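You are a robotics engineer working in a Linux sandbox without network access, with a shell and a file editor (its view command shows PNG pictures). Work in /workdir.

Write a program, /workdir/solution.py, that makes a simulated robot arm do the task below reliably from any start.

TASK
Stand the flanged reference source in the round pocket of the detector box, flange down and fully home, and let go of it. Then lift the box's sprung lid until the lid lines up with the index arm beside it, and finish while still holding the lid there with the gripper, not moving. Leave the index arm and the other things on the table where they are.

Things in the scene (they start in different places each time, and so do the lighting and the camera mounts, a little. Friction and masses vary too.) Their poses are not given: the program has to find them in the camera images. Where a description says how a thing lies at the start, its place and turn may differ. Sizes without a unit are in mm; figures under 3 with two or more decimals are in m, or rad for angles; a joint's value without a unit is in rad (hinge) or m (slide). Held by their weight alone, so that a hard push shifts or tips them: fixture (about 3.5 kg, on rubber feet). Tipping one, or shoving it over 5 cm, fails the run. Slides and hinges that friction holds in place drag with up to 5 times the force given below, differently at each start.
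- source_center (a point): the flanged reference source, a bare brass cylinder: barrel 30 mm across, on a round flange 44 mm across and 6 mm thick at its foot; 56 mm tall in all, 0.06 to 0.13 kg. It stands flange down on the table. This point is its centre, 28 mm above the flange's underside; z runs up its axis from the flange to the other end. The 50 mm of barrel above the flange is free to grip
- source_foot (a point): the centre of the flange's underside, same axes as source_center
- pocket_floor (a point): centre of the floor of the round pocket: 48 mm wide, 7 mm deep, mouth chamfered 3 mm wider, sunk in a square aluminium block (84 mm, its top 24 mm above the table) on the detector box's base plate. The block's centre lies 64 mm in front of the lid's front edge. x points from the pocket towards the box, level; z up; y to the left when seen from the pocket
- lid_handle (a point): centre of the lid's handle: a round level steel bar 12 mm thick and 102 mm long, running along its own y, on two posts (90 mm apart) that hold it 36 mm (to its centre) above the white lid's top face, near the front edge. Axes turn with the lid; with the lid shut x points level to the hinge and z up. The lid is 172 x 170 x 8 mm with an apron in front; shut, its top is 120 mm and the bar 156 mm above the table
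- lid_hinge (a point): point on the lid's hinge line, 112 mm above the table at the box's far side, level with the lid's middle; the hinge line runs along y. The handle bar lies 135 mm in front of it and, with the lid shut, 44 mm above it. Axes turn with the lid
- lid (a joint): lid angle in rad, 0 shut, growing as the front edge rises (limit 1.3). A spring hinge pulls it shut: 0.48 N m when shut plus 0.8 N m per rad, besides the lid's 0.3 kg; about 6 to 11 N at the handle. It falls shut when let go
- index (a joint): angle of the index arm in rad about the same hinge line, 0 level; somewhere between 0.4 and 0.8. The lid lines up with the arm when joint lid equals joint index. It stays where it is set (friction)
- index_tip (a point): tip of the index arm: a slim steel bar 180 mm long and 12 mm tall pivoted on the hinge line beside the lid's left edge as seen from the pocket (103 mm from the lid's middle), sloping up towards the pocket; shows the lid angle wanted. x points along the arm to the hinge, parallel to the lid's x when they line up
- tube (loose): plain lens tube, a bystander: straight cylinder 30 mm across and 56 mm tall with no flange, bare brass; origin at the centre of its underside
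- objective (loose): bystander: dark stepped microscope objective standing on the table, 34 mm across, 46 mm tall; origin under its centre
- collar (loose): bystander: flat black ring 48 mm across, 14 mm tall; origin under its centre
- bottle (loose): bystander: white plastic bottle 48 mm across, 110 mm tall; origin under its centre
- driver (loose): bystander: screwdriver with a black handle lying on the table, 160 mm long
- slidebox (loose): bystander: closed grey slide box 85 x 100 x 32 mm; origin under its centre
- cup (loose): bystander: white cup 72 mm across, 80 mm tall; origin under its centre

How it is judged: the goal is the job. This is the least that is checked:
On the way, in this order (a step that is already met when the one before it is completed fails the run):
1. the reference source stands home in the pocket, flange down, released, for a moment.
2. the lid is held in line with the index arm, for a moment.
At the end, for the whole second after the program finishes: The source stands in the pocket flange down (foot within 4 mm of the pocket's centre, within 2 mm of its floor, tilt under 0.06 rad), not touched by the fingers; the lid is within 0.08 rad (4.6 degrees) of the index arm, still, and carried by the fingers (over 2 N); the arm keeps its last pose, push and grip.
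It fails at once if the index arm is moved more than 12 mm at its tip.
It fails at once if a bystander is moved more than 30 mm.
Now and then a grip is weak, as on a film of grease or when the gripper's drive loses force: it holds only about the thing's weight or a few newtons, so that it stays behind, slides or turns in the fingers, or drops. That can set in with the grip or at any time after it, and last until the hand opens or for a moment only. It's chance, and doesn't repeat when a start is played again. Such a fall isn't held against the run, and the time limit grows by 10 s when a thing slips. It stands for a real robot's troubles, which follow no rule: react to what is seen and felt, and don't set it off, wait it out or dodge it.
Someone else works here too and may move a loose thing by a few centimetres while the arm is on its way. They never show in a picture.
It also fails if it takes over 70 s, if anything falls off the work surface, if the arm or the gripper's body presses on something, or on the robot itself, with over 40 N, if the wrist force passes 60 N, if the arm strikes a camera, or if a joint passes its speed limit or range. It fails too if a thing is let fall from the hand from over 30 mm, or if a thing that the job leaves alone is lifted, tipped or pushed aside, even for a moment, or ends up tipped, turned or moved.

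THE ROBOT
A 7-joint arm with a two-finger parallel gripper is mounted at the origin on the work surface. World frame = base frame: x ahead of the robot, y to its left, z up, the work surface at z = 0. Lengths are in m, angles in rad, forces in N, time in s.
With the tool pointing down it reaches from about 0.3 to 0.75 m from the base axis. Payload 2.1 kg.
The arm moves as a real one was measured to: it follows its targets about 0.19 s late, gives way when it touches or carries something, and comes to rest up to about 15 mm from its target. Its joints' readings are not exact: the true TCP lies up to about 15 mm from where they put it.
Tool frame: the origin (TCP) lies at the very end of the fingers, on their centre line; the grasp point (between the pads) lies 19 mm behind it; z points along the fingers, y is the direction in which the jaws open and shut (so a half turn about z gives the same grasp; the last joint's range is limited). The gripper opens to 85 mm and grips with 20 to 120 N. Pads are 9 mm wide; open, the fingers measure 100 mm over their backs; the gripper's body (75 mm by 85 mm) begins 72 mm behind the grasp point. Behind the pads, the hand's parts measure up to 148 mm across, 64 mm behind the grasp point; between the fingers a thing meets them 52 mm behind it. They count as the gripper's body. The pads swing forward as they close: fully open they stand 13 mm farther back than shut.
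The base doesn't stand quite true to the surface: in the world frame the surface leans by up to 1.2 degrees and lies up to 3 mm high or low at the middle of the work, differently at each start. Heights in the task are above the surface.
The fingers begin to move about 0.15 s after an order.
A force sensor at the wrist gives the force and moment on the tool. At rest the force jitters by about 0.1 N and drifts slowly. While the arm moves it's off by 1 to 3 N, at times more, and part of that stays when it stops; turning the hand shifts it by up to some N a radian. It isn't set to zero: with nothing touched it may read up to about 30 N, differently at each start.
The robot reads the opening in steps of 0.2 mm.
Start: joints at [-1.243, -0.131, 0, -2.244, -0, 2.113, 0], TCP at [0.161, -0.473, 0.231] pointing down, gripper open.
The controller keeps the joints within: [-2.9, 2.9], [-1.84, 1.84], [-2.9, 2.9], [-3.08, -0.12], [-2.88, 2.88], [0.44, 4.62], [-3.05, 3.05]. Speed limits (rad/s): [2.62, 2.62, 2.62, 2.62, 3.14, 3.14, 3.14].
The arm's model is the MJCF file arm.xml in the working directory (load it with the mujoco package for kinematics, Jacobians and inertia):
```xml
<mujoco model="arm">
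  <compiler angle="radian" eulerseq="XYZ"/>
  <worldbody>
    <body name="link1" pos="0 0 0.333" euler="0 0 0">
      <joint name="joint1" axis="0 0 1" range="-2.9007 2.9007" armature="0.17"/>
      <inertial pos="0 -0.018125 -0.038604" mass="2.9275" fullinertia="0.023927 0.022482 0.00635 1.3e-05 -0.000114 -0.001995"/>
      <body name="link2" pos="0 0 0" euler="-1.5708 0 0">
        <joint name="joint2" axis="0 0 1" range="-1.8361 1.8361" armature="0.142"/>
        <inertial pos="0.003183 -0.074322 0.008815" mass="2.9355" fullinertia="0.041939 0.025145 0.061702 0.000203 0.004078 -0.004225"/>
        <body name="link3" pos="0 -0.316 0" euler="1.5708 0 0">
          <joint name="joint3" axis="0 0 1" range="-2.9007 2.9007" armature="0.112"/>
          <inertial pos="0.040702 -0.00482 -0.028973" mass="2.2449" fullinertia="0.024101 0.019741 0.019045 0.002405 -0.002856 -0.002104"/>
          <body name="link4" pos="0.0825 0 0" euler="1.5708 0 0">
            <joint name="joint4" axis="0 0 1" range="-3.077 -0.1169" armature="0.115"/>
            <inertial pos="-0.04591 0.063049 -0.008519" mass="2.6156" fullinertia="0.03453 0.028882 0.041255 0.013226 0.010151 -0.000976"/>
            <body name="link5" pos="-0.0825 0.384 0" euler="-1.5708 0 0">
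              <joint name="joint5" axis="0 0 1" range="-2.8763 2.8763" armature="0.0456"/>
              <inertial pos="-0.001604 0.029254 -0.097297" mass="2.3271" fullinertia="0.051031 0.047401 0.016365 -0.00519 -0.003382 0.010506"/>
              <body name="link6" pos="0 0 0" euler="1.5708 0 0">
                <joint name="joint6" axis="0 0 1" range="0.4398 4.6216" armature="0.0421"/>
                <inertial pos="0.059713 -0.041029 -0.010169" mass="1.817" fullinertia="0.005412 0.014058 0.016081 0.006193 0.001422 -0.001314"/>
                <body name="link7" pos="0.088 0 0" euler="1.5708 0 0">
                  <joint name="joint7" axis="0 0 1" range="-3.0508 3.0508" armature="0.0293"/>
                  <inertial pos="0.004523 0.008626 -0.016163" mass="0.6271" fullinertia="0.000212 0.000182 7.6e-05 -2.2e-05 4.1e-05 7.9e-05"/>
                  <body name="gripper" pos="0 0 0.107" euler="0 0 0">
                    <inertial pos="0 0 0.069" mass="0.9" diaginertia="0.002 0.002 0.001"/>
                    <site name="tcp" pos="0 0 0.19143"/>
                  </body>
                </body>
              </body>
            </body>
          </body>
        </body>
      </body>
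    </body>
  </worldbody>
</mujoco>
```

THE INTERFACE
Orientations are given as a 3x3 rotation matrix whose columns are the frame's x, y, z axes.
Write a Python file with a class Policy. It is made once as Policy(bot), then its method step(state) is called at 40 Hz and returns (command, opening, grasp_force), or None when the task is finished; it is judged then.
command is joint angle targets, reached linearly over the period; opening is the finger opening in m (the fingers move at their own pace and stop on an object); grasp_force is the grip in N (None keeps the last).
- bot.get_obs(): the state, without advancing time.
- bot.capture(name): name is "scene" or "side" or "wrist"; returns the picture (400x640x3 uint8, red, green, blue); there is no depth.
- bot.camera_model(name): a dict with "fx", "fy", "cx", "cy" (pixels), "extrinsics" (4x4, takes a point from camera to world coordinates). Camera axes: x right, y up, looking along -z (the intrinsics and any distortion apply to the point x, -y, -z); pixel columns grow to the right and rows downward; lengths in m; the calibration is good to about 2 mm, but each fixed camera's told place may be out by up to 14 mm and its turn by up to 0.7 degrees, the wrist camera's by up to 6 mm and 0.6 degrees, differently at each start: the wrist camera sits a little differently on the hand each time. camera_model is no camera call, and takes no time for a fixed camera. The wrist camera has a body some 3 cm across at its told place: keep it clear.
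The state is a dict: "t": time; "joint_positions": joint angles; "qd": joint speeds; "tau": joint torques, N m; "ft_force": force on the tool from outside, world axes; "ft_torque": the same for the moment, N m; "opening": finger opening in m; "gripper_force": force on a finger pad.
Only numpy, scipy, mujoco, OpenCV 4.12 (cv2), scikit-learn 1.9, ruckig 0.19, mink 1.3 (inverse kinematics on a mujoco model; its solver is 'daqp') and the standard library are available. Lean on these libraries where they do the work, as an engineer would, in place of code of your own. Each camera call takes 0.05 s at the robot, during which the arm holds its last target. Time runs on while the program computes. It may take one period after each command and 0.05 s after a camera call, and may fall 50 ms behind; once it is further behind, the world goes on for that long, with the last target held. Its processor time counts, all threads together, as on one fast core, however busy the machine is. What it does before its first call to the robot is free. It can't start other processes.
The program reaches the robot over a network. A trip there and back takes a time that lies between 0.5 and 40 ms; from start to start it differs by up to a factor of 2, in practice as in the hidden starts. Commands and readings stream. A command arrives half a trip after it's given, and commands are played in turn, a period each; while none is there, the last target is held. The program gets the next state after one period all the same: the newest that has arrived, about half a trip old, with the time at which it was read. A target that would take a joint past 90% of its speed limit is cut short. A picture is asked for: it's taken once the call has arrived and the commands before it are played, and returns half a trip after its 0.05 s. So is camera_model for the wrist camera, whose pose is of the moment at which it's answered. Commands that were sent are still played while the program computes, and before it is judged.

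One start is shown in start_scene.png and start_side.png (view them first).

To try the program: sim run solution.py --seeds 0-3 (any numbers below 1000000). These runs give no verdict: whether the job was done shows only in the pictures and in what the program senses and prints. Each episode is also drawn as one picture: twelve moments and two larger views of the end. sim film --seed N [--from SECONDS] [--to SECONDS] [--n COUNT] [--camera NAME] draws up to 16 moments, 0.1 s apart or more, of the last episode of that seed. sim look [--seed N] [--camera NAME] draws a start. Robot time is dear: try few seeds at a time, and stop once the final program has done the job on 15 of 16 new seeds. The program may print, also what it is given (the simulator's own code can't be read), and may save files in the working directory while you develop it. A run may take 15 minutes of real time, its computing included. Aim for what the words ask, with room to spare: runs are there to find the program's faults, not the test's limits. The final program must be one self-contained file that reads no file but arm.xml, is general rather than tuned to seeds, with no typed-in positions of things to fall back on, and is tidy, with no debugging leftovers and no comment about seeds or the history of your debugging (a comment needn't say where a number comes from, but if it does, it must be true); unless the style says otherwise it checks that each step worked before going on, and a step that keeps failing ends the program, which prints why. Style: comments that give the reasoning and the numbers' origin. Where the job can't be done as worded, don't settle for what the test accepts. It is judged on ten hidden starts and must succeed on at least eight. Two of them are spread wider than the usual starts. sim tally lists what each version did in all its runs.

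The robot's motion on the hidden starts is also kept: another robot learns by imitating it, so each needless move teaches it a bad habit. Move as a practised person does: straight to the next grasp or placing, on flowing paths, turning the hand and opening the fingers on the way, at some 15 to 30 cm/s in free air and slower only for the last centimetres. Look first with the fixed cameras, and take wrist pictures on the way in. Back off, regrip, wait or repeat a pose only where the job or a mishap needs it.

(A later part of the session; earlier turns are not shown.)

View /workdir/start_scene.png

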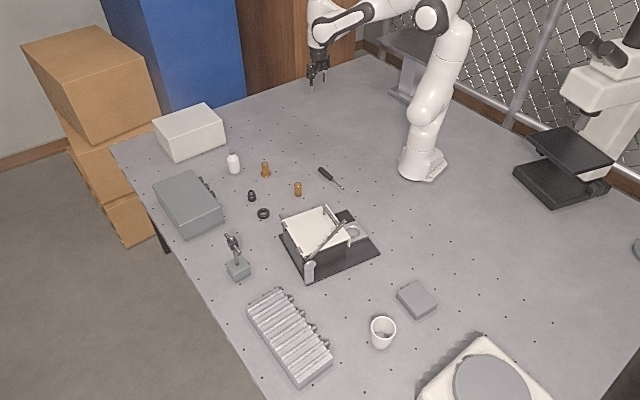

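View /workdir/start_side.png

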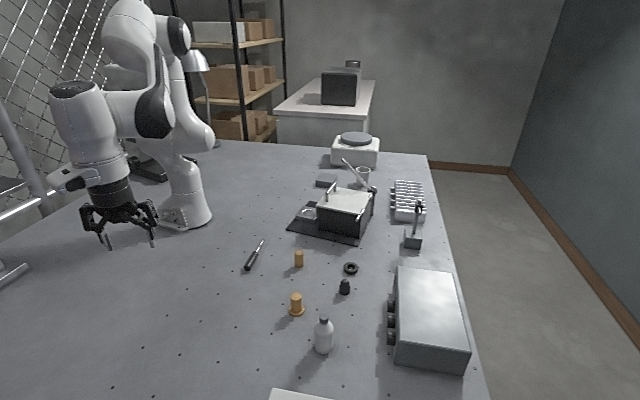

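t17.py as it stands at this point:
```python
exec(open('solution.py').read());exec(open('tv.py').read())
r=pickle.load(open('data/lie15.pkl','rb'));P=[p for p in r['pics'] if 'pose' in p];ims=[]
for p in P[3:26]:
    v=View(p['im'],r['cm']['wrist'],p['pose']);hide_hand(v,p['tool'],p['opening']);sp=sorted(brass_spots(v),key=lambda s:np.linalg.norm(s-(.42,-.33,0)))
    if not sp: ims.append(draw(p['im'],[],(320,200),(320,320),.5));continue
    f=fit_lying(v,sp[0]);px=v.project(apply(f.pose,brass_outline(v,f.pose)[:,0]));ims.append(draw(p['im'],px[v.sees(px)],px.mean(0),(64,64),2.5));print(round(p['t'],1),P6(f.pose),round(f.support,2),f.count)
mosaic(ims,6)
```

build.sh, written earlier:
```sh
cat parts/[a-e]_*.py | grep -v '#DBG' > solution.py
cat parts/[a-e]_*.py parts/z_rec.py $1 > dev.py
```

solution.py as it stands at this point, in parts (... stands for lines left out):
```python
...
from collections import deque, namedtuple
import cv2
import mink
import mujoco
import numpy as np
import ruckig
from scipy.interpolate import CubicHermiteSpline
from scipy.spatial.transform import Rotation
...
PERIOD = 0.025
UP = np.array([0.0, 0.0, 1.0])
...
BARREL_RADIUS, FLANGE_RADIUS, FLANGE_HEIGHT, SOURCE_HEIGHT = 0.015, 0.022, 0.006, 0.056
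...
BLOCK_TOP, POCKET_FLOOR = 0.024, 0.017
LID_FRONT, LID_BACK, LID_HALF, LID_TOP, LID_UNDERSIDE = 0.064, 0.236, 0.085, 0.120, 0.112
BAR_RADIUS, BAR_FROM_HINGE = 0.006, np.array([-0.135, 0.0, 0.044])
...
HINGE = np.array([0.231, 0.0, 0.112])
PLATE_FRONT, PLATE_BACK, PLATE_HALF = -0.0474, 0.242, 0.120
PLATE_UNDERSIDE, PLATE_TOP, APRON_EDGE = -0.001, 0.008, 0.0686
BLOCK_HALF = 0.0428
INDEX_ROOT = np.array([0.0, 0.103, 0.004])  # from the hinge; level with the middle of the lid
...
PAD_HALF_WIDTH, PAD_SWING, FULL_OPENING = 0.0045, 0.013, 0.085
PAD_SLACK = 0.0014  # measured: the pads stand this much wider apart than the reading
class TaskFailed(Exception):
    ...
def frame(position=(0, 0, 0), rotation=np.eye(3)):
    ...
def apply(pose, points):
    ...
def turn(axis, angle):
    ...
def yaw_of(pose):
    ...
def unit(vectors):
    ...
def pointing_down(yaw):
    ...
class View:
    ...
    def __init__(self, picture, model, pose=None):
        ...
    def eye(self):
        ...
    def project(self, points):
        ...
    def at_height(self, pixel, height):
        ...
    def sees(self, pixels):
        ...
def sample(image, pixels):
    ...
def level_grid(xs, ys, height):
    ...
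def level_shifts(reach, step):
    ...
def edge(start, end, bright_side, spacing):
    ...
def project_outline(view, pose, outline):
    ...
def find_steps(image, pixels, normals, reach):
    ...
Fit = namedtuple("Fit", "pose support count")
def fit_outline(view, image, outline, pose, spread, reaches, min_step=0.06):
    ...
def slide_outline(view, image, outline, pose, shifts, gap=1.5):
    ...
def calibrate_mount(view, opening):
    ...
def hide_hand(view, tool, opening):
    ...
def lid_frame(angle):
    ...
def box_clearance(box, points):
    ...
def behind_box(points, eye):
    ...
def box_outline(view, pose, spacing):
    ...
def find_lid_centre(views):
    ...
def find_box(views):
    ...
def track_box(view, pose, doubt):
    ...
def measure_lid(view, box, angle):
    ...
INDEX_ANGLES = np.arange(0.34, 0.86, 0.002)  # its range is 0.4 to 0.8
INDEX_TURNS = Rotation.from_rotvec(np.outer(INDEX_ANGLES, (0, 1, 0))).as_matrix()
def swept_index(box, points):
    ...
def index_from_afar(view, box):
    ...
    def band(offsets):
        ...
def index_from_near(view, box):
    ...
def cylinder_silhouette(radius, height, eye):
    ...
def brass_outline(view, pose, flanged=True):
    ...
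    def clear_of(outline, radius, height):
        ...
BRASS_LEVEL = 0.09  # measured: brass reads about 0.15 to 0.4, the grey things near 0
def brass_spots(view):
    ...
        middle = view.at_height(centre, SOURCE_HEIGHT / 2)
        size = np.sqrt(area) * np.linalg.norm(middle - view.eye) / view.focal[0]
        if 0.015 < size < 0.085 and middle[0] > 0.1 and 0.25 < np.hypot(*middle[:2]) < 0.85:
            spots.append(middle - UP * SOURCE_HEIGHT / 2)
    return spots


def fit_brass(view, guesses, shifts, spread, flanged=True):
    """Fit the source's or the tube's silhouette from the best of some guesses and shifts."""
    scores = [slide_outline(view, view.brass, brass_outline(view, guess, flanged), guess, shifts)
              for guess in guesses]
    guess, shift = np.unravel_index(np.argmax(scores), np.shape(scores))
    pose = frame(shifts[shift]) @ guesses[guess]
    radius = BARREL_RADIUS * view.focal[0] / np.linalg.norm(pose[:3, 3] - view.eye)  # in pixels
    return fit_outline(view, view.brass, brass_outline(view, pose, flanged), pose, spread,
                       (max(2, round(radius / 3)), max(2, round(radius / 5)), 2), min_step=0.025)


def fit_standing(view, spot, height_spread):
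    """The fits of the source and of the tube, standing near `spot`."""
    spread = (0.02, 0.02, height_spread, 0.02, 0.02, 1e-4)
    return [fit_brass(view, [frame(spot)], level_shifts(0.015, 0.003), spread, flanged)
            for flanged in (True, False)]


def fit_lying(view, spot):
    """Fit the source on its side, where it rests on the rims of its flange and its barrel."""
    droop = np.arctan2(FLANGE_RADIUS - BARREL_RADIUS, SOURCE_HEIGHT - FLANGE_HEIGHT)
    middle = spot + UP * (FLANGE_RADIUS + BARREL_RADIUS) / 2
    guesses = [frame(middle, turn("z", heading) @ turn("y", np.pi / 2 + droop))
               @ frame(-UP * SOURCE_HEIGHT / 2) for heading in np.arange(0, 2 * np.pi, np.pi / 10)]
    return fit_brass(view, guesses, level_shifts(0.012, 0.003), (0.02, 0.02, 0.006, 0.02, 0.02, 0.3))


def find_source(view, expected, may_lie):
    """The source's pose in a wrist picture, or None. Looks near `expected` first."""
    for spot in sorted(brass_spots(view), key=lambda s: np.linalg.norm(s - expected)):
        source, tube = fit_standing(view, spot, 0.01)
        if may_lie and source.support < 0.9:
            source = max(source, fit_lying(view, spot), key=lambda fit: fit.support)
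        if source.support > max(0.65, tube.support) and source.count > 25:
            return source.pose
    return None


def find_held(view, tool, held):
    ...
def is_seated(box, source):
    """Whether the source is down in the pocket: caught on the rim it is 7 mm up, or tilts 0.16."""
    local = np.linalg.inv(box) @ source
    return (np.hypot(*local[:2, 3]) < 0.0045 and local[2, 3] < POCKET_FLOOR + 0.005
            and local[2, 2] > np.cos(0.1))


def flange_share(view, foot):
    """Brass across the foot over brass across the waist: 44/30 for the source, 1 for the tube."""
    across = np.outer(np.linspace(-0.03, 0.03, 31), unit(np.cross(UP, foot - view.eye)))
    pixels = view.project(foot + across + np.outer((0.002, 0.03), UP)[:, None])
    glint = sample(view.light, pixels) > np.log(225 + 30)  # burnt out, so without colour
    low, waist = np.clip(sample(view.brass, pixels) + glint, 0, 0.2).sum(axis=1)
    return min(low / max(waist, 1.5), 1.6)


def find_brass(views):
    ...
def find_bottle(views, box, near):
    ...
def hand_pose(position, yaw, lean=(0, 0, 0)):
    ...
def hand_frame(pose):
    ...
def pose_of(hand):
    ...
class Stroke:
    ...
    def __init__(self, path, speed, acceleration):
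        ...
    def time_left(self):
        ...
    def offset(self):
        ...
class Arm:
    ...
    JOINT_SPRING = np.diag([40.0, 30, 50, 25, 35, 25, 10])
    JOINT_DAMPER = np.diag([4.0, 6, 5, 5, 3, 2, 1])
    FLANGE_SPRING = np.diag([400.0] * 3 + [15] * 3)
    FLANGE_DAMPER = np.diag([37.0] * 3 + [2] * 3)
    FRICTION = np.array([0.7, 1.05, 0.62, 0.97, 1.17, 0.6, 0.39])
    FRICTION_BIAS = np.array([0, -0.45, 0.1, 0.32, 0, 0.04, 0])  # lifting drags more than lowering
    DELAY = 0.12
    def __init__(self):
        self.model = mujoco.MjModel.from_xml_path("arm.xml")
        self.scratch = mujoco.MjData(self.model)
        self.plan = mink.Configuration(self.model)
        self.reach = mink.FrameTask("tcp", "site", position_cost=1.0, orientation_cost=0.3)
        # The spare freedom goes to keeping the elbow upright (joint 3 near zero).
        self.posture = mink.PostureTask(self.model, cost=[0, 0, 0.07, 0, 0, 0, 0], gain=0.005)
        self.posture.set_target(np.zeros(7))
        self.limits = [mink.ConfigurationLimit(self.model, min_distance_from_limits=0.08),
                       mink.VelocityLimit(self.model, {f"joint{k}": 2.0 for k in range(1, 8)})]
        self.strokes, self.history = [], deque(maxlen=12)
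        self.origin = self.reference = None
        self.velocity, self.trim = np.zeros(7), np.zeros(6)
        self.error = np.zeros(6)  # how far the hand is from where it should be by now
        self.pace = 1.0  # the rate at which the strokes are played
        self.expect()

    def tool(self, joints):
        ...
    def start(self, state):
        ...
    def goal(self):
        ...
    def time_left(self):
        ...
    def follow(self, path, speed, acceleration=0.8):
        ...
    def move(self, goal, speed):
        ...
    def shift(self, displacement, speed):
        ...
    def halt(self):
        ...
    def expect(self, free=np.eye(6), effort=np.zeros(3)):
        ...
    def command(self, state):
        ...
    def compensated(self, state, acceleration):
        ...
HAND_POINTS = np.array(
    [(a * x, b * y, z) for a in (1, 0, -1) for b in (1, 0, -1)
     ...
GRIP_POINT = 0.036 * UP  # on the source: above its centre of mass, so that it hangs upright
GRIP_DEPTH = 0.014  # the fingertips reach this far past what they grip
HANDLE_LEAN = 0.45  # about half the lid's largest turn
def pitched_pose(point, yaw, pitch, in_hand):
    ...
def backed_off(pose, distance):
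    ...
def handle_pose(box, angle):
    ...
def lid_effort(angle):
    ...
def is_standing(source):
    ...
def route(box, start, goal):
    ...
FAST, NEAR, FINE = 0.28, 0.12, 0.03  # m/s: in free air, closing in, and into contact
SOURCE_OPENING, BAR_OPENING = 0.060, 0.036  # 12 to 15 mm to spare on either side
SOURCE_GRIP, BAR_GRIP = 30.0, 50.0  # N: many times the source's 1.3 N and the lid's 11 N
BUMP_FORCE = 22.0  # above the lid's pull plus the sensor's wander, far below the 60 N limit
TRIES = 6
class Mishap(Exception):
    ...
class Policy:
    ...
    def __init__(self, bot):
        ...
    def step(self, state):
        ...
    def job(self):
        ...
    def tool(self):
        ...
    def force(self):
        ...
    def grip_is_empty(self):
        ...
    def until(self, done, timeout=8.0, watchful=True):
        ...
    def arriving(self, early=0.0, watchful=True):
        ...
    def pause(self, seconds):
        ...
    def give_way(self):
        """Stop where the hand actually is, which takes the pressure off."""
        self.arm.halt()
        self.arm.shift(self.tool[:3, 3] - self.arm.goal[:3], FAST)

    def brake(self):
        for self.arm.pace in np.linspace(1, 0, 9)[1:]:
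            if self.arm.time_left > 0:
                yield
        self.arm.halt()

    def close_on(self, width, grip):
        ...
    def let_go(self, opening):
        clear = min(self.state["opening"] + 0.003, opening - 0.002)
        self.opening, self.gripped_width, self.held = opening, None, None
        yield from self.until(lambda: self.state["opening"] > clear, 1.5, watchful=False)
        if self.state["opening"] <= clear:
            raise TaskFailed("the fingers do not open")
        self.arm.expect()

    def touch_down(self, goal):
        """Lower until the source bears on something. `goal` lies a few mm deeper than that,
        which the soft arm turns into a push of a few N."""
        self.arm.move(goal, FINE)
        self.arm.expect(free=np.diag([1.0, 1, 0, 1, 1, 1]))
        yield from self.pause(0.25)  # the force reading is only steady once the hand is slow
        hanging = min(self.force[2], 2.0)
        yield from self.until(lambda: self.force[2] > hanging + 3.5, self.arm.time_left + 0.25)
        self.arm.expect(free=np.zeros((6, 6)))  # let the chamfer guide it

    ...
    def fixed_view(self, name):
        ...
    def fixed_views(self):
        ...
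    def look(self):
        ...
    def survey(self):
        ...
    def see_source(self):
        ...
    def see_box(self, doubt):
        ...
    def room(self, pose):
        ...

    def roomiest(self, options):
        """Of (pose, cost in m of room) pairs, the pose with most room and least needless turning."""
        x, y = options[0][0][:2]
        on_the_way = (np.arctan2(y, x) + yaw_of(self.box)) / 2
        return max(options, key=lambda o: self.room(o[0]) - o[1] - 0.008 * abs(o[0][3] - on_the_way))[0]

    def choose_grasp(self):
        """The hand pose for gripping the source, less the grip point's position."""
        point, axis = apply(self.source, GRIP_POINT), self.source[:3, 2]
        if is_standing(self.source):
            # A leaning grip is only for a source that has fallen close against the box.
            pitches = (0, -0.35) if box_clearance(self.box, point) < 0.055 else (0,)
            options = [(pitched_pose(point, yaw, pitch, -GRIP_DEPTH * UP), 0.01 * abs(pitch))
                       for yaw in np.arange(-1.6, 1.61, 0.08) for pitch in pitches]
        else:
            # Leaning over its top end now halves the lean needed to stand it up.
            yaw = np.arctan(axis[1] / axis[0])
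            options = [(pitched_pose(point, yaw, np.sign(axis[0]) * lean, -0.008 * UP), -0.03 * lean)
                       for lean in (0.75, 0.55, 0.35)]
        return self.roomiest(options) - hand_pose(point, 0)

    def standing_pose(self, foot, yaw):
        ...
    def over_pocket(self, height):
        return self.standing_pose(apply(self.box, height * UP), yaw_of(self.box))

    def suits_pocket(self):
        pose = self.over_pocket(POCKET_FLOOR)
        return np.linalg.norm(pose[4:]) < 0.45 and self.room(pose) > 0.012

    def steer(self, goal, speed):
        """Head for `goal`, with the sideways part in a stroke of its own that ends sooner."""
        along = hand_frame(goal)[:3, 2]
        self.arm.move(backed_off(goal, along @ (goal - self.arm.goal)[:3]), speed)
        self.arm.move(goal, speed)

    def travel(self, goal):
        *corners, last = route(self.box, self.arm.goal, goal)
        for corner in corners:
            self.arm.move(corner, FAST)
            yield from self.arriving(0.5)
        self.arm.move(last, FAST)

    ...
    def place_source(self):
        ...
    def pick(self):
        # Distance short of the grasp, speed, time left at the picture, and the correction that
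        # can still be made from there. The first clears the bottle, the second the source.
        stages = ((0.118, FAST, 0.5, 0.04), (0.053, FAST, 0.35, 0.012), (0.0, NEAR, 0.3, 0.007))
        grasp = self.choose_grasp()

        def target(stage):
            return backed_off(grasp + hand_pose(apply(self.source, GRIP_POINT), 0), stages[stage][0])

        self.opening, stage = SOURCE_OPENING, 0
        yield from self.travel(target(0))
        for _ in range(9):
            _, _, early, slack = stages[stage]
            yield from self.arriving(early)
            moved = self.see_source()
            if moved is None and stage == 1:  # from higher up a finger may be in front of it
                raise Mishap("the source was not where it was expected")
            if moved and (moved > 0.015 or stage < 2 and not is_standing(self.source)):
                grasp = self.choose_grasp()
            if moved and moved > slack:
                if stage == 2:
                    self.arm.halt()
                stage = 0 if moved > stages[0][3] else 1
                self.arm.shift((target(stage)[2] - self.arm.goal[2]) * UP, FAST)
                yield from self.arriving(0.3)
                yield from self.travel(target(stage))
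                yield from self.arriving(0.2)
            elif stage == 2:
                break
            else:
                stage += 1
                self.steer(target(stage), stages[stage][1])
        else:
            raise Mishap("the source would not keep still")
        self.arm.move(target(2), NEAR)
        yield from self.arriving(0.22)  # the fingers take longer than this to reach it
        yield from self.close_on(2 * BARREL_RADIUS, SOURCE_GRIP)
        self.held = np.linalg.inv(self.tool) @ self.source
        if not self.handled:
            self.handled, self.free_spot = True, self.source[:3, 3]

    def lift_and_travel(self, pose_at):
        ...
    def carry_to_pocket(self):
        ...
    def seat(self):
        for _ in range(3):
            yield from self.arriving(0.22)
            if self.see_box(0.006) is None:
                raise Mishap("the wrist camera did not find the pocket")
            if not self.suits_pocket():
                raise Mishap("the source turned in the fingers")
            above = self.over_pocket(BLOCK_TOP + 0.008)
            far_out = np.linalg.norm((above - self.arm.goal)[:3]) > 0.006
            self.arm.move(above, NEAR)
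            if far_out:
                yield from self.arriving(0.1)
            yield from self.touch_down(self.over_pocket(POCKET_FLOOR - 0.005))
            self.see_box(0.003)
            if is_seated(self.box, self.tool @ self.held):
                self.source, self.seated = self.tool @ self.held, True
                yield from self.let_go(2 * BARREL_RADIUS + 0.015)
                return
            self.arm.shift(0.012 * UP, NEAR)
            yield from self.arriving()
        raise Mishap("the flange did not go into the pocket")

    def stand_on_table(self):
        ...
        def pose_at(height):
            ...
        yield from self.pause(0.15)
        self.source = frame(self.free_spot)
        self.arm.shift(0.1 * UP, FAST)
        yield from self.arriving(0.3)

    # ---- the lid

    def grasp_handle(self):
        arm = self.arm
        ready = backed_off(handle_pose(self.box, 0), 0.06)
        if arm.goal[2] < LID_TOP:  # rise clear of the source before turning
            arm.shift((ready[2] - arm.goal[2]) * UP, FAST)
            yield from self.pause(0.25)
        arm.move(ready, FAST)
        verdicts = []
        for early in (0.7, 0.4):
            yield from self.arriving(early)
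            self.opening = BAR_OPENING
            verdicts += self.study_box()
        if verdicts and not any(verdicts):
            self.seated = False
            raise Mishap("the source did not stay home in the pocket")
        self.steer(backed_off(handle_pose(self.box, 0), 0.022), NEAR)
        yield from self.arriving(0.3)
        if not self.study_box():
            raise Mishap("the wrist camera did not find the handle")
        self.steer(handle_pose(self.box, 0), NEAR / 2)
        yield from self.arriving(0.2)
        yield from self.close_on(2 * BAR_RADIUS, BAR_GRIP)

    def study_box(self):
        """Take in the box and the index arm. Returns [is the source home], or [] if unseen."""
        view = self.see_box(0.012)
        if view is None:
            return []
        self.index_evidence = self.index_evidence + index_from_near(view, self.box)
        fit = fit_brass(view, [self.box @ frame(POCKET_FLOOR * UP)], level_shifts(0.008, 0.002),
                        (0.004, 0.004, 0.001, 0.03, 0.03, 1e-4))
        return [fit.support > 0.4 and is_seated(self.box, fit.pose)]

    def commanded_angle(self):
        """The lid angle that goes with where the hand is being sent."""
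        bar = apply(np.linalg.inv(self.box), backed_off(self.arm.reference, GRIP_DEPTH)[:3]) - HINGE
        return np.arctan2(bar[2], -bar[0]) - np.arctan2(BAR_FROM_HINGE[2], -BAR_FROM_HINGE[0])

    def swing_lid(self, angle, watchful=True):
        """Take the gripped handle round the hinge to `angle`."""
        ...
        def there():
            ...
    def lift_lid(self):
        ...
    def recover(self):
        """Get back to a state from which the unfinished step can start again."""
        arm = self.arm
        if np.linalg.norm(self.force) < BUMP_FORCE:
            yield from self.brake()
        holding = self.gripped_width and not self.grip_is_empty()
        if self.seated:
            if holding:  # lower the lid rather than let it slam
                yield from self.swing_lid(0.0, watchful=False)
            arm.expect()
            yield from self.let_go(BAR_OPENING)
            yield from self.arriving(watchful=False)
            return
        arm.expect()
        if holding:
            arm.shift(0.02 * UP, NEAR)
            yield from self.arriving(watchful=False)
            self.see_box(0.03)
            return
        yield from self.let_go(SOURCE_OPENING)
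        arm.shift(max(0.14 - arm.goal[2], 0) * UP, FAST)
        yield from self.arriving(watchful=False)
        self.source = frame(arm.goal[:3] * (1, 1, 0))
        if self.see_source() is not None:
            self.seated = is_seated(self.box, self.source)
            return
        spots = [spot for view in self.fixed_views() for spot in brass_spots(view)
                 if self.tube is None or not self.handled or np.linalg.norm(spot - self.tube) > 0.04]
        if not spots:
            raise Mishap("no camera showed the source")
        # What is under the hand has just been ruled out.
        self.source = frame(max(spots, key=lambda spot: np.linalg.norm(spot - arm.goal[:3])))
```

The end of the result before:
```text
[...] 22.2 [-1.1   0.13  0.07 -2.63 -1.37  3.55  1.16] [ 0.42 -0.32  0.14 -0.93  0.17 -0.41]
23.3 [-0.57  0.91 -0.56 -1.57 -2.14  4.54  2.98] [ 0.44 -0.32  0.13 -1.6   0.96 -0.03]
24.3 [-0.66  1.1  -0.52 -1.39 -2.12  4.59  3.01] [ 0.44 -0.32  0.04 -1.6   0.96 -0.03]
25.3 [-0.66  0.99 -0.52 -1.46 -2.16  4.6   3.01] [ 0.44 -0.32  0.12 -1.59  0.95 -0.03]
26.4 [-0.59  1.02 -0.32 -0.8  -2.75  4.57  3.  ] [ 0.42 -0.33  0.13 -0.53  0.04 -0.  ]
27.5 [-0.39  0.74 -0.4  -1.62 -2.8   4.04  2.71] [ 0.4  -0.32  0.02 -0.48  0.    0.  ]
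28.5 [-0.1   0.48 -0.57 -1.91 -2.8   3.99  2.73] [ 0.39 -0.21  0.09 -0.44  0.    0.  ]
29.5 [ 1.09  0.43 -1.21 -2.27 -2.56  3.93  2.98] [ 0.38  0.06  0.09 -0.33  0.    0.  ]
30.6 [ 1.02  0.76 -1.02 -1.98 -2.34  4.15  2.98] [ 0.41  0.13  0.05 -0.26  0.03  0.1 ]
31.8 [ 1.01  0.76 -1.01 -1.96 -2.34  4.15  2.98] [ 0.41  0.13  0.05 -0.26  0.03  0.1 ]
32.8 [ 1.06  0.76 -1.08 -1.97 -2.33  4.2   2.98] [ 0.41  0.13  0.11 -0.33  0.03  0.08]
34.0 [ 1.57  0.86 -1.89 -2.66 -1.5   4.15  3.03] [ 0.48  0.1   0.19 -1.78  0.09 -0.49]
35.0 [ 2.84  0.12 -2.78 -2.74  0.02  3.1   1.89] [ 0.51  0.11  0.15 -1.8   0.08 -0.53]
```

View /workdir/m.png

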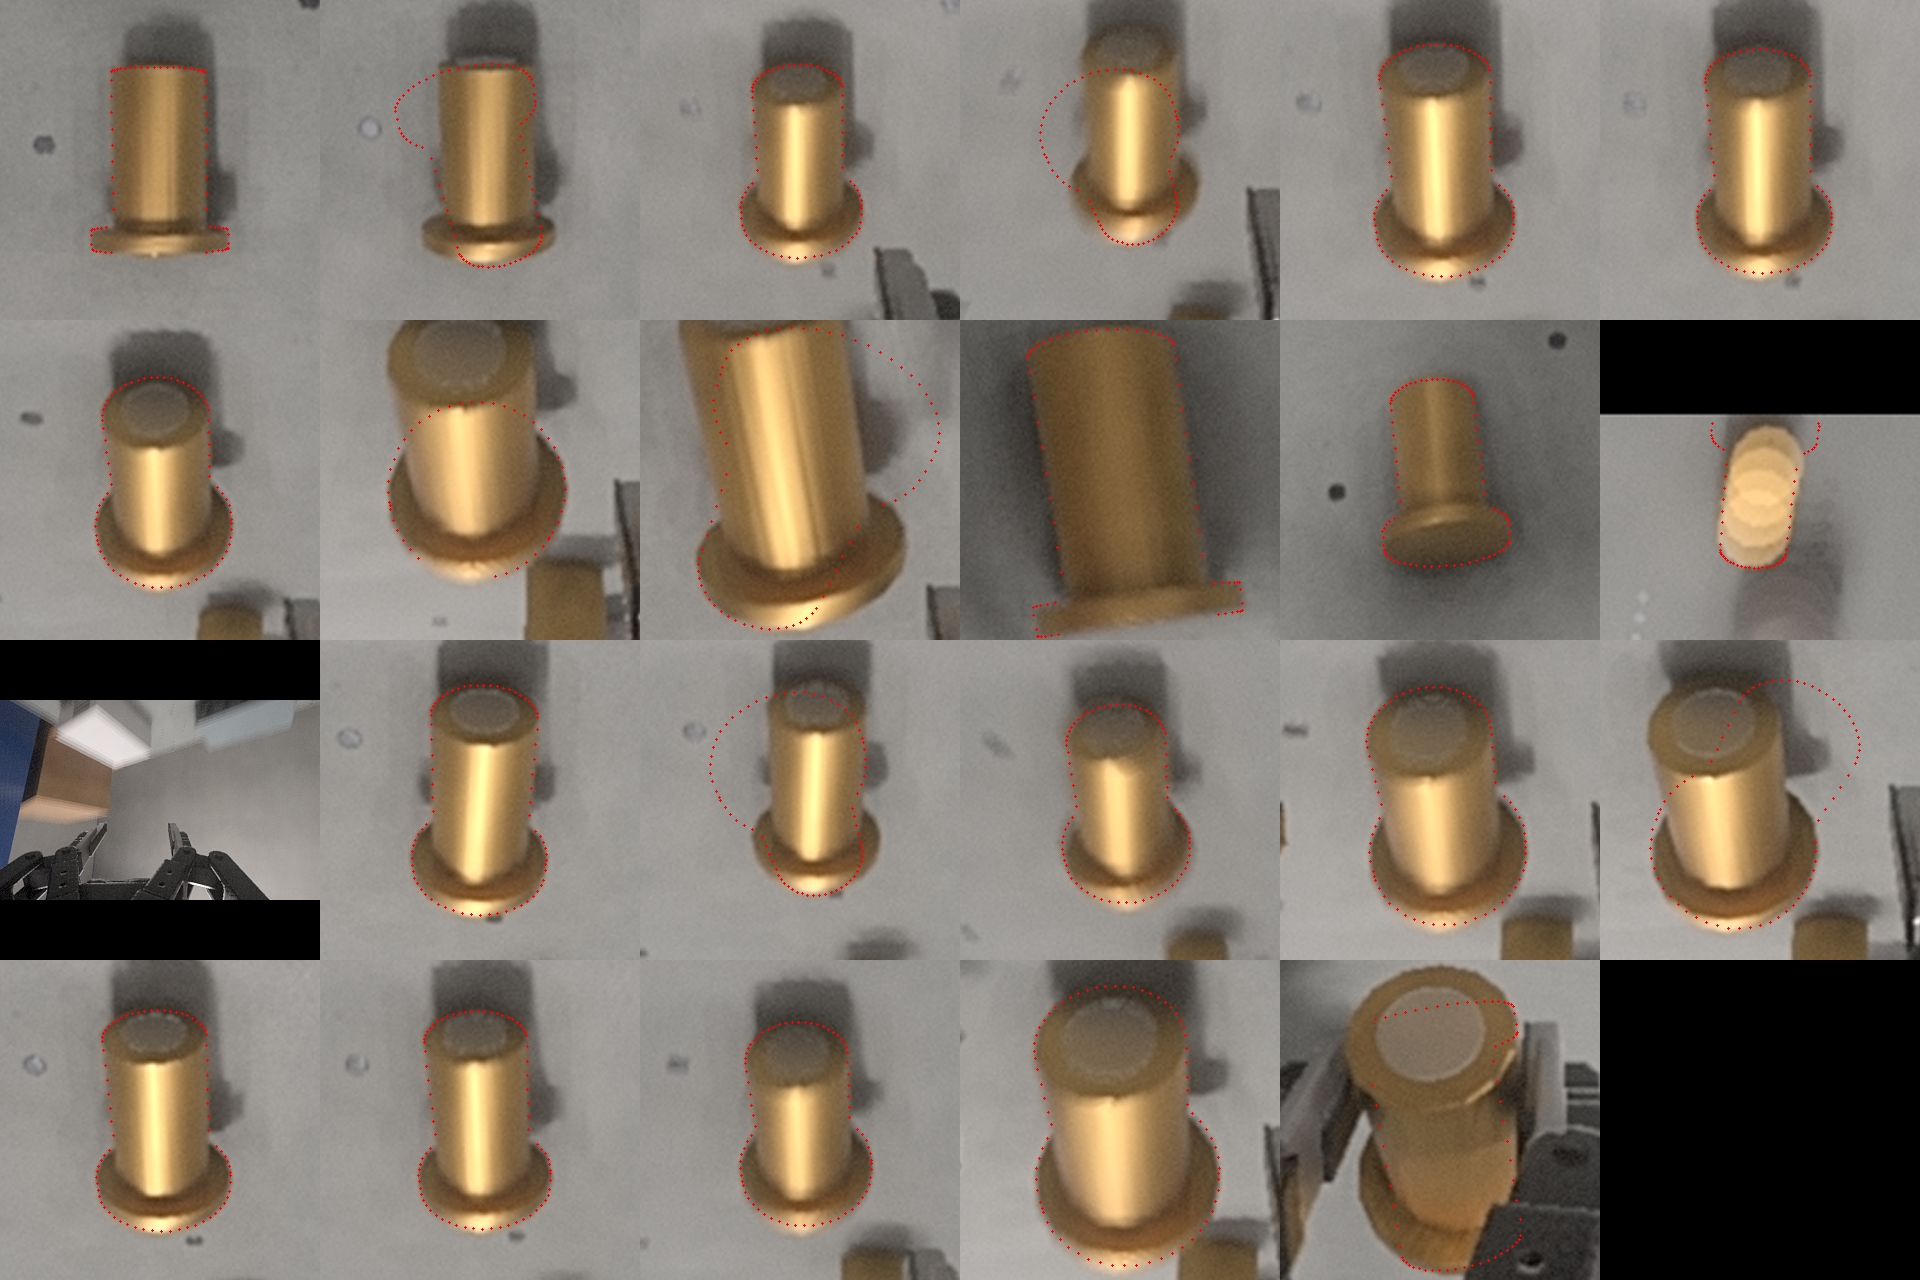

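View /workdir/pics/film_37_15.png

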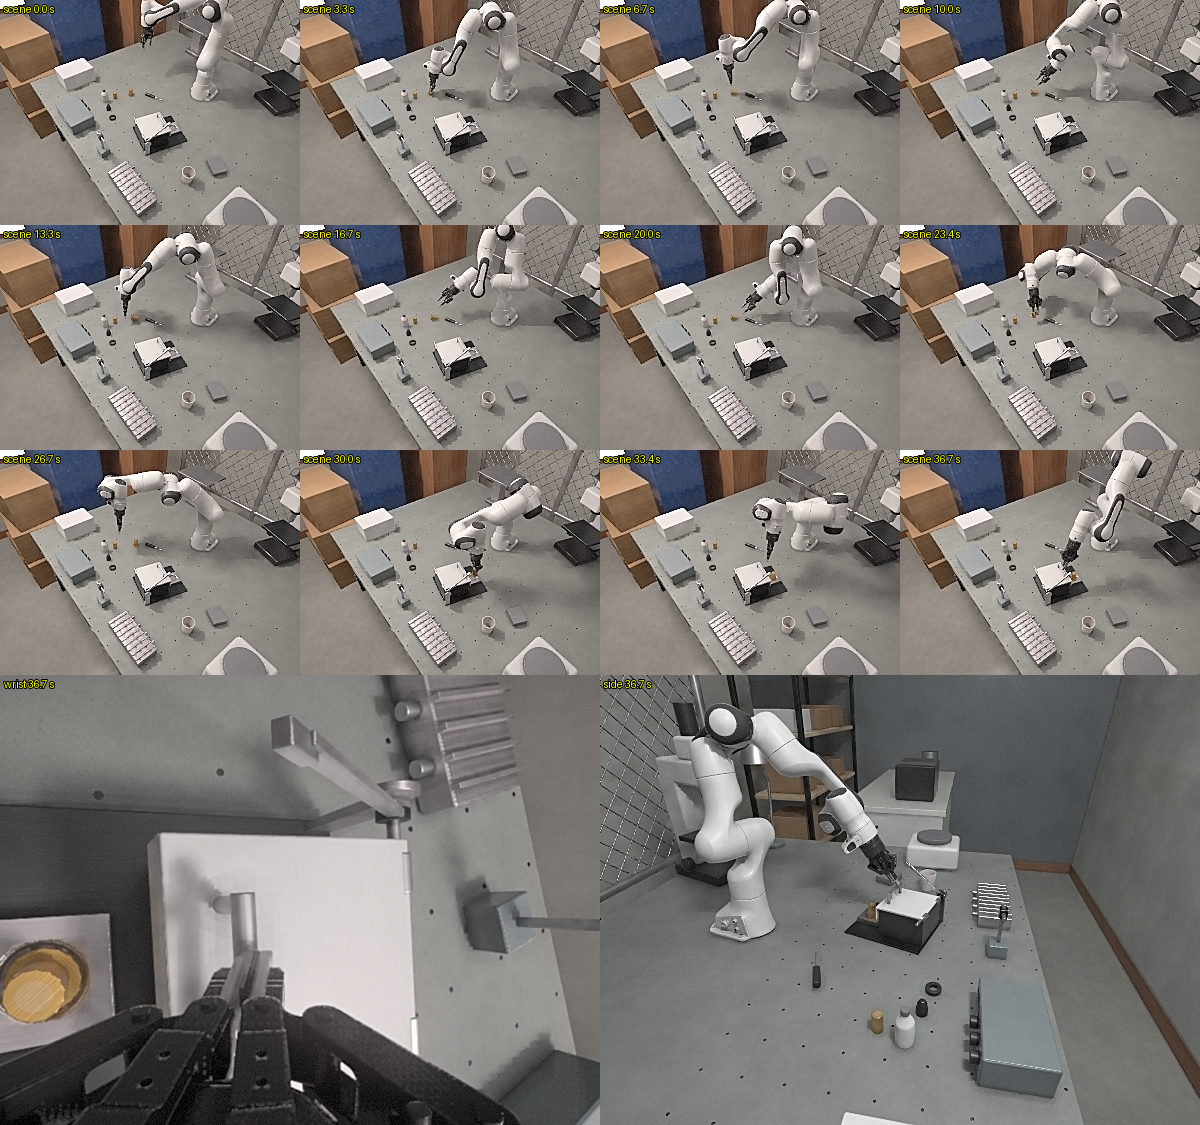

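```bash
cd /workdir; cat > ed.py <<'E'
class F:
    def __init__(s,n): s.n=f'parts/{n}.py';s.s=open(s.n).read()
    def R(s,a,b): assert a in s.s,a;s.s=s.s.replace(a,b);s.w()
    def B(s,a,b,c): i=s.s.index(a);j=s.s.index(b,i);s.s=s.s[:i]+c+s.s[j:];s.w()
    def w(s): open(s.n,'w').write(s.s)
E
python - <<'E'
from ed import F
c=F('c_percept')
c.B("def fit_brass(","def fit_standing",'''def fit_brass(view, guesses, shifts, spread, flanged=True):
    """Fit the source's or the tube's silhouette from the best few of some shifted guesses."""
    radius = BARREL_RADIUS * view.focal[0] / np.linalg.norm(guesses[0][:3, 3] - view.eye)  # pixels
    reaches = (max(2, round(radius / 3)), max(2, round(radius / 5)), 2)
    scores = np.array([slide_outline(view, view.brass, brass_outline(view, guess, flanged), guess,
                                     shifts, gap=max(1.5, radius / 9)) for guess in guesses])
    fits = []
    for k in np.argsort(-scores.max(axis=1))[:3]:
        pose = frame(shifts[np.argmax(scores[k])]) @ guesses[k]
        fits.append(fit_outline(view, view.brass, brass_outline(view, pose, flanged), pose, spread,
                                reaches, min_step=0.015))
    return max(fits, key=lambda fit: fit.support)


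''')
c.R("    middle = spot + UP * (FLANGE_RADIUS + BARREL_RADIUS) / 2\n","    middle = view.at_height(view.project(spot + UP * SOURCE_HEIGHT / 2),\n                            (FLANGE_RADIUS + BARREL_RADIUS) / 2)\n")
c.R("np.pi / 10)]","np.pi / 12)]")
c.R("source.support > max(0.65, tube.support)","source.support > max(0.6, tube.support)")
c.R('''    return (np.hypot(*local[:2, 3]) < 0.0045 and local[2, 3] < POCKET_FLOOR + 0.005
            and local[2, 2] > np.cos(0.1))''','''    # Heights are seen to only about 4 mm, so they count only where the flange may be on the rim.
    allowed = 0.0045 if local[2, 3] < POCKET_FLOOR + 0.005 else 0.002
    return np.hypot(*local[:2, 3]) < allowed and local[2, 2] > np.cos(0.1)''')
d=F('d_motion')
d.B("        # The spare freedom","        self.posture.set_target",'''        # The spare freedom goes to keeping the elbow upright (joint 3) and the wrist from
        # flipping over (joint 5), which it tends to when the hand leans towards the base.
        self.model.jnt_range[[2, 4]] = (-1.5, 1.5)
        self.posture = mink.PostureTask(self.model, cost=[0, 0, 0.04, 0, 0.04, 0, 0], gain=0.015)
''')
e=F('e_policy')
e.B('''"""Lower until the source''',"        self.arm.move(goal, FINE)",'''"""Lower towards `goal` until the source bears on something.

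        By the time that is felt the target is 5 mm further on, a push of a few N.
        """
''')
e.R("        self.arm.expect(free=np.zeros((6, 6)))","        self.arm.halt()\n        self.arm.expect(free=np.zeros((6, 6)))")
e.R("POCKET_FLOOR - 0.005","POCKET_FLOOR - 0.009")
e.R("            self.arm.shift(0.012 * UP, NEAR)","            self.arm.expect()\n            self.arm.shift(0.015 * UP, NEAR)")
e.B("        return max(options, key","    def choose_grasp",'''
        def merit(option):
            pose, cost = option
            wrist = np.hypot(*backed_off(pose, 0.3)[:2])
            strain = max(0.34 - wrist, 0, wrist - 0.72)  # the elbow folded tight or stretched out
            return self.room(pose) - cost - 0.008 * abs(pose[3] - on_the_way) - 0.2 * strain

        return max(options, key=merit)[0]

''')
e.R('''            return backed_off(grasp + hand_pose(apply(self.source, GRIP_POINT), 0), stages[stage][0])''','''            return grasp + hand_pose(apply(self.source, GRIP_POINT) + stages[stage][0] * UP, 0)''')
e.R("# Distance short of the grasp,","# Height above the grasp,")
e.R("self.steer(target(stage), stages[stage][1])","self.steer(target(stage), UP, stages[stage][1])")
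e.B("    def steer(","    def travel",'''    def steer(self, goal, along, speed):
        """Head for `goal`; what isn't `along` the approach gets a short stroke of its own."""
        self.arm.move(goal - hand_pose(along * (along @ (goal - self.arm.goal)[:3]), 0), speed)
        self.arm.move(goal, speed)

''')
e.B("    def grasp_handle","    def commanded_angle",'''    def grasp_handle(self):
        arm = self.arm
        ready = backed_off(handle_pose(self.box, 0), 0.06)
        along = hand_frame(ready)[:3, 2]
        from_pocket = arm.goal[2] < LID_TOP
        if from_pocket:  # the fingers must be clear of the source before they turn much
            arm.shift((ready[2] - arm.goal[2]) * UP, FAST)
            yield from self.pause(0.25)
        arm.move(ready, FAST)
        home = []
        for early in (0.7, 0.4) if from_pocket else (0.2,):
            yield from self.arriving(early)
            self.opening = BAR_OPENING
            view = self.see_box_and_index()
            if view and from_pocket:
                home.append(shows_source_home(view, self.box))
        if home and not any(home):
            self.seated = False
            raise Mishap("the source did not stay home in the pocket")
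        self.steer(backed_off(handle_pose(self.box, 0), 0.022), along, NEAR)
        yield from self.arriving(0.3)
        if not self.see_box_and_index():
            raise Mishap("the wrist camera did not find the handle")
        self.steer(handle_pose(self.box, 0), along, NEAR / 2)
        yield from self.arriving(0.2)
        yield from self.close_on(2 * BAR_RADIUS, BAR_GRIP)

    def see_box_and_index(self):
        view = self.see_box(0.012)
        if view:
            self.index_evidence = self.index_evidence + index_from_near(view, self.box)
            e=index_from_near(view, self.box);print('index',INDEX_ANGLES[e.argmax()],e.max()) #DBG
        return view

''')
c.R("def flange_share(",'''def shows_source_home(view, box):
    fit = fit_brass(view, [box @ frame(POCKET_FLOOR * UP)], level_shifts(0.008, 0.002),
                    (0.004, 0.004, 0.001, 0.05, 0.05, 1e-4))
    print('  in pocket',fit[1:]) #DBG
    return fit.support > 0.4 and is_seated(box, fit.pose)


def flange_share(''')
e.R('''        arm.shift(max(0.14 - arm.goal[2], 0) * UP, FAST)
        yield from self.arriving(watchful=False)
''','''        arm.shift(max(0.14 - arm.goal[2], 0) * UP, FAST)
        yield from self.arriving(0.3, watchful=False)
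        arm.move(hand_pose(arm.goal[:3], arm.goal[3]), FAST)
        yield from self.arriving()
''')
E
sh build.sh; python t17.py; python t14.py | tail -12
cat > t18.py <<'E'
exec(open('solution.py').read())
np.set_printoptions(precision=1,suppress=True,linewidth=170)
for xy in((.42,-.15),(.45,-.33),(.6,-.3)):
  for h in np.arange(0,6.28,.785):
    p=Policy(None);a=p.arm;p.box=frame((.44,.14,0));p.free_spot=np.array([.5,-.33,0]);st=dict(t=0,joint_positions=np.array([-1.243,-.131,0,-2.244,0,2.113,0]));a.start(st);Q=[];E=[]
    def go(g):
        a.move(g,.28)
        while a.time_left>0: st['t']+=.025;st['joint_positions']=a.plan.q;a.command(st);Q.append(a.plan.q)
        T=a.tool(a.plan.q);E.append(np.linalg.norm(T[:3,3]-a.reference[:3])*1e3)
    p.source=frame((*xy,.022),turn('z',h+.01)@turn('y',1.71));go(hand_pose((*xy,.14),-.2));g=p.choose_grasp()+hand_pose(apply(p.source,GRIP_POINT),0);up=hand_pose(.118*UP,0);go(g+up);go(g);p.held=np.linalg.inv(hand_frame(g))@p.source;go(g+up)
    s=p.roomiest([(p.standing_pose(p.free_spot,y),0) for y in np.arange(-2.4,1.7,.2)]);go(s+up);go(s);go(s+up);go(hand_pose(p.free_spot+.14*UP,-.3));Q=np.array(Q)
    print(xy,round(h,1),g[3:],s[3:],round((hand_frame(s)@p.held)[2,2],2),np.array(E),Q.min(0),Q.max(0),Q[-1,[2,4]])
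E
python t18.py
```

```text
7.7 [ 427.47 -338.19   18.3  -179.53   80.82  -27.09] 0.83 71
8.2 [ 433.93 -339.32    8.78 -179.87   80.58  -27.76] 0.93 81
8.7 [ 440.98 -335.88   16.63 -179.75   81.6   -27.7 ] 0.77 77
9.0 [ 442.2  -334.17   10.52 -179.56   81.52  -26.93] 0.76 78
10.2 [ 437.02 -337.2    18.13 -178.39   81.88  -26.71] 0.78 77
10.4 [ 436.35 -336.69   13.64 -179.66   81.37  -27.66] 0.74 77
10.9 [ 440.87 -337.05   15.89 -179.66   80.91  -27.48] 0.84 74
11.3 [ 433.97 -331.52   16.09  178.84   82.01  140.69] 0.7 47
12.9 [ 435.39 -335.71   17.82 -179.76   81.14  -27.59] 0.76 80
13.4 [ 428.51 -332.53   20.04  179.96   83.    -27.91] 0.8 69
14.5 [ 422.97 -337.31   13.57  179.79   82.45  -28.38] 1.0 79
15.3 [ 538.72 -371.5    21.98  179.93   81.83  147.22] 0.5 56
16.8 [ 436.5  -330.22   13.53 -179.57   81.18  -27.63] 0.78 77
17.0 [ 436.86 -330.86   12.34 -179.51   81.19  -27.24] 0.78 77
17.5 [ 448.73 -334.49   13.39 -179.74   81.62  -28.62] 0.68 76
17.8 [ 438.64 -330.95   12.8  -179.87   81.29  -27.44] 0.85 73
18.0 [ 436.44 -330.59   16.02 -179.74   80.85  -27.22] 0.85 74
19.2 [ 436.3  -333.16   15.63 -179.62   81.14  -27.4 ] 0.82 77
19.5 [ 436.39 -333.26   14.12 -179.55   81.21  -27.2 ] 0.79 77
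19.9 [ 439.99 -332.8    13.23 -179.67   81.16  -27.38] 0.82 76
20.4 [ 436.17 -330.78   13.72  178.65   82.    147.96] 0.69 52
23.0 [ 372.21 -325.86   23.75  179.95   81.64  -76.71] 0.43 54
0.38 -0.15 -0.38 [0.5 0.7 0.5 1.1 0.4 1.2 1.2] [-1.2 -0.5 -0.  -2.9 -0.   1.6 -0.2] [-0.2  0.3  0.3 -1.7  0.3  3.1  1.7] 0.0
0.38 -0.15 0.38 [0.6 0.6 0.5 1.  0.7 1.1 1.1] [-1.2 -0.5 -0.3 -2.8 -0.1  1.7 -0.5] [ 0.2  0.2  0.1 -1.7  0.5  2.9  1.3] 0.0001
0.38 0.62 -0.38 [0.9 1.2 1.3 0.8 2.  1.2 1.2] [-1.2 -0.8 -0.1 -3.  -0.   2.  -0.2] [ 0.6  0.2  0.8 -2.2  1.1  3.2  2. ] 0.0089
0.38 0.62 0.38 [0.7 0.7 0.5 1.1 0.4 1.2 1.2] [-1.2 -0.5 -0.  -2.9 -0.   1.6 -0.2] [ 0.6  0.3  0.3 -1.7  0.3  3.1  1.7] 0.0
0.45 -0.15 -0.38 [0.5 0.7 0.5 1.3 0.3 1.3 1.3] [-1.2 -0.3  0.  -2.7 -0.   1.5 -0.2] [-0.2  0.5  0.3 -1.3  0.2  3.   1.7] 0.0
0.45 -0.15 0.38 [0.5 0.7 0.3 1.2 1.1 1.1 1.1] [-1.2 -0.3 -0.2 -2.6 -0.1  1.6 -0.5] [ 0.1  0.5  0.1 -1.4  0.7  2.9  1.2] 0.0001
0.45 0.62 -0.38 [1.7 0.5 1.7 0.8 1.2 1.1 1.3] [-1.2 -0.4 -0.2 -2.9 -0.1  2.  -0.2] [ 0.6  0.2  0.6 -2.   0.5  3.2  2.5] 0.0005
0.45 0.62 0.38 [0.6 0.7 0.5 1.3 0.3 1.3 1.3] [-1.2 -0.3  0.  -2.7 -0.   1.5 -0.2] [ 0.6  0.5  0.3 -1.3  0.2  3.   1.7] 0.0
0.53 -0.15 -0.38 [0.5 0.6 0.3 1.3 0.1 1.3 1.5] [-1.2 -0.1 -0.1 -2.4 -0.   1.8 -0.2] [-0.1  0.6  0.1 -1.3  0.1  3.   1.7] 0.0
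0.53 -0.15 0.38 [0.5 0.7 0.2 1.3 0.9 1.3 1.2] [-1.2 -0.1 -0.  -2.4 -0.   1.7 -0.5] [ 0.   0.6  0.1 -1.2  0.6  2.8  1.2] 0.0
0.53 0.62 -0.38 [1.7 0.5 1.7 0.9 2.  1.1 1.8] [-1.2 -0.2 -0.2 -2.6 -0.7  1.9 -0.2] [ 0.6  0.3  0.4 -1.7  0.5  3.1  3. ] 0.0028
0.53 0.62 0.38 [0.6 0.6 0.3 1.3 0.1 1.3 1.5] [-1.2 -0.1 -0.1 -2.5 -0.   1.8 -0.2] [ 0.7  0.6  0.1 -1.3  0.1  3.   1.7] 0.0
(0.42, -0.15) 0.0 [ 0.  -0.   0.7] [-0.2 -0.2 -0.9] 1.0 [ 0.   0.   0.   0.  41.9 74.   2.1 33.1] [-1.2 -1.8 -1.4 -2.6 -0.2  1.4 -2.7] [ 1.6  0.8  0.1 -1.6  1.4  4.5 -0. ] [-1.4  1.4]
(0.42, -0.15) 0.8 [ 0.8 -0.4  0.4] [-0.4 -0.4 -0.9] 0.99 [0. 0. 0. 0. 0. 0. 0. 0.] [-1.4 -0.3 -0.7 -2.6 -1.4  1.9 -0.6] [ 0.   0.8  0.8 -2.   0.   4.3  0.8] [ 0.4 -0.1]
(0.42, -0.15) 1.6 [-1.6 -0.7 -0. ] [ 0.6 -0.5  0.8] 1.0 [0.  0.4 0.1 0.1 0.  0.  0.  0. ] [-1.3 -0.6 -0.2 -2.7 -1.3  1.1 -0.8] [-0.1  1.   1.4 -1.3  0.   2.5  2.7] [-0.  0.]
(0.42, -0.15) 2.4 [-0.8 -0.2 -0.2] [ 0.6 -0.6  0.8] 0.94 [ 0.   0.  10.8  0.   0.   0.   0.   0. ] [-1.6 -0.4 -0.3 -2.9 -1.4  1.4 -0.8] [-0.1  1.   1.2 -1.3  0.   3.1  1.7] [-0.1  0. ]
(0.42, -0.15) 3.1 [ 0.   0.  -0.3] [ 0.6 -0.6  0.8] 0.94 [0.  0.  8.3 0.  0.  0.  0.  0. ] [-1.2 -0.4 -0.9 -2.9 -0.8  1.4 -1.6] [ 0.7  1.   0.8 -1.3  1.4  3.1 -0. ] [-0.1  0. ]
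(0.42, -0.15) 3.9 [ 0.8  0.5 -0.5] [ 0.6 -0.5  0.8] 1.0 [0.  0.2 0.1 0.1 0.  0.  0.  0. ] [-1.2 -0.6 -1.4 -2.7 -0.6  1.5 -2.7] [ 0.7  1.   0.3 -1.3  1.4  2.6 -0. ] [-0.1  0. ]
(0.42, -0.15) 4.7 [-1.6  0.7  0. ] [-0.2 -0.2 -0.9] 1.0 [ 0.   0.   0.   0.  28.3  0.1  0.1  0. ] [-2.  -0.3 -0.  -2.7 -0.2  1.8 -2.3] [-0.4  1.7  1.4 -2.   1.4  4.   0.6] [ 0.5 -0.2]
(0.42, -0.15) 5.5 [-0.8  0.5  0.5] [-0.2 -0.2 -0.9] 1.0 [ 0.   0.   0.   0.  30.3 15.5  0.1  0. ] [-2.1 -0.3 -0.2 -2.7 -0.2  1.5 -2.5] [-0.3  1.8  1.4 -1.6  1.4  4.   0.3] [ 0.4 -0.2]
(0.45, -0.33) 0.0 [ 0.  -0.   0.5] [-0.4 -0.4 -0.9] 0.99 [0. 0. 0. 0. 0. 0. 0. 0.] [-1.8 -0.1 -0.1 -2.7 -0.8  1.6 -0.6] [-0.4  0.8  1.1 -1.4  0.1  4.2  0.4] [ 0.4 -0.1]
(0.45, -0.33) 0.8 [ 0.8 -0.5  0.5] [-0.2 -0.2 -0.9] 1.0 [0.  0.  0.  0.  0.1 0.1 0.1 0. ] [-1.9 -0.1 -0.3 -2.6 -1.4  1.8 -0.8] [-0.   0.7  1.2 -1.8  0.   4.   0.7] [ 0.8 -0.3]
(0.45, -0.33) 1.6 [-1.6 -0.7 -0. ] [ 0.6 -0.5  0.8] 1.0 [0.  0.6 0.1 2.4 0.  0.  0.  0. ] [-1.2 -0.1 -1.4 -2.5 -0.8  1.4 -0.8] [ 1.2  1.   0.  -1.3  0.3  3.   1.9] [-0.1  0. ]
(0.45, -0.33) 2.4 [-0.8 -0.5 -0.5] [ 0.6 -0.5  0.8] 1.0 [ 0.  13.2  0.   0.1  0.   0.   0.   0. ] [-1.6 -0.1 -1.4 -2.9 -0.5  1.5 -1.5] [ 1.   1.1  1.2 -1.3  1.4  4.1  0.4] [-0.1  0. ]
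(0.45, -0.33) 3.1 [ 0.   0.  -0.7] [ 0.6 -0.5  0.8] 1.0 [ 0.   9.3 19.6  8.5 65.4  0.   0.   0. ] [-2.2 -0.5 -1.  -2.6 -1.1  1.2 -2.3] [ 0.2  1.   1.4 -1.3  1.4  2.9 -0. ] [-0.  0.]
(0.45, -0.33) 3.9 [ 0.8  0.5 -0.5] [ 0.6 -0.5  0.8] 1.0 [0.  0.1 0.  0.  0.  0.  0.  0. ] [-1.9 -0.1 -0.3 -2.3 -0.6  1.5 -2.2] [-0.   1.   1.  -1.3  0.7  2.4 -0. ] [-0.1  0. ]
(0.45, -0.33) 4.7 [-1.6  0.7  0. ] [-0.2 -0.2 -0.9] 1.0 [0.  0.  0.  0.  0.1 0.  0.1 0. ] [-2.1 -0.1 -0.  -2.7 -0.6  1.5 -1.3] [-0.7  1.1  1.4 -1.3  0.8  3.8  0.6] [ 0.6 -0.2]
(0.45, -0.33) 5.5 [-0.8  0.4  0.4] [-0.4 -0.4 -0.9] 0.99 [ 0.   0.   0.   0.  38.5  3.   0.1  0. ] [-1.9 -0.1 -0.7 -2.7 -0.2  1.4 -1.8] [ 0.1  1.6  1.4 -1.2  1.4  4.2  0.1] [ 0.1 -0. ]
(0.6, -0.3) 0.0 [ 0.  -0.   0.3] [-0.4 -0.4 -0.9] 0.94 [ 0.   0.   0.   0.  18.6  0.   0.   0. ] [-1.8 -0.1 -0.1 -2.6 -1.2  1.4 -0.4] [-0.4  1.2  1.  -0.6  0.   4.2  0.6] [ 0.4 -0.1]
(0.6, -0.3) 0.8 [ 0.8 -0.5  0.5] [-0.2 -0.2 -0.9] 1.0 [0.  0.  0.  0.  0.1 0.1 0.1 0. ] [-1.9 -0.1 -0.3 -2.6 -1.4  1.5 -1. ] [-0.   1.2  1.2 -0.9  0.   4.   0.8] [ 0.8 -0.3]
(0.6, -0.3) 1.6 [-1.6 -0.7 -0. ] [ 0.6 -0.5  0.8] 1.0 [0.  0.1 0.  0.1 0.  0.  0.  0. ] [-1.2 -0.1 -1.1 -2.3 -0.9  1.3 -0.8] [ 0.8  1.   0.5 -1.3  0.   2.7  1.8] [-0.  0.]
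(0.6, -0.3) 2.4 [-0.8 -0.5 -0.5] [ 0.6 -0.5  0.8] 1.0 [0.  0.1 0.  0.1 0.  0.  0.  0. ] [-1.2 -0.1 -1.2 -2.5 -0.5  1.5 -0.9] [ 0.8  1.   0.  -1.3  0.4  3.6  0.9] [-0.1  0. ]
(0.6, -0.3) 3.1 [ 0.   0.  -0.7] [ 0.6 -0.5  0.8] 1.0 [0.  0.2 0.  0.1 0.  0.  0.  0. ] [-1.7 -0.1 -0.3 -2.4 -0.6  1.4 -1.6] [-0.1  1.   1.2 -1.3  0.9  3.5 -0. ] [-0.1  0. ]
(0.6, -0.3) 3.9 [ 0.8  0.5 -0.5] [ 0.6 -0.5  0.8] 1.0 [0.  0.1 0.  0.  0.  0.  0.  0. ] [-1.5 -0.1 -0.3 -2.3 -0.5  1.5 -2. ] [-0.   1.   0.9 -1.3  0.6  2.4 -0. ] [-0.1  0. ]
(0.6, -0.3) 4.7 [-1.6  0.3  0. ] [-0.4 -0.4 -0.9] 0.94 [0. 0. 0. 0. 0. 0. 0. 0.] [-1.7 -0.1 -0.2 -2.7 -0.8  1.8 -0.6] [-0.5  0.9  1.2 -1.3  0.5  4.2  0.9] [ 0.4 -0.1]
(0.6, -0.3) 5.5 [-0.8  0.2  0.2] [-0.4 -0.4 -0.9] 0.94 [  0.    2.8   0.    2.8 230.6 245.4 230.6  93.4] [-1.2 -0.1 -1.  -2.3 -0.   1.1 -1.1] [-0.5  1.7  0.  -0.2  1.3  2.2  0.3] [-0.9  0.8]
```

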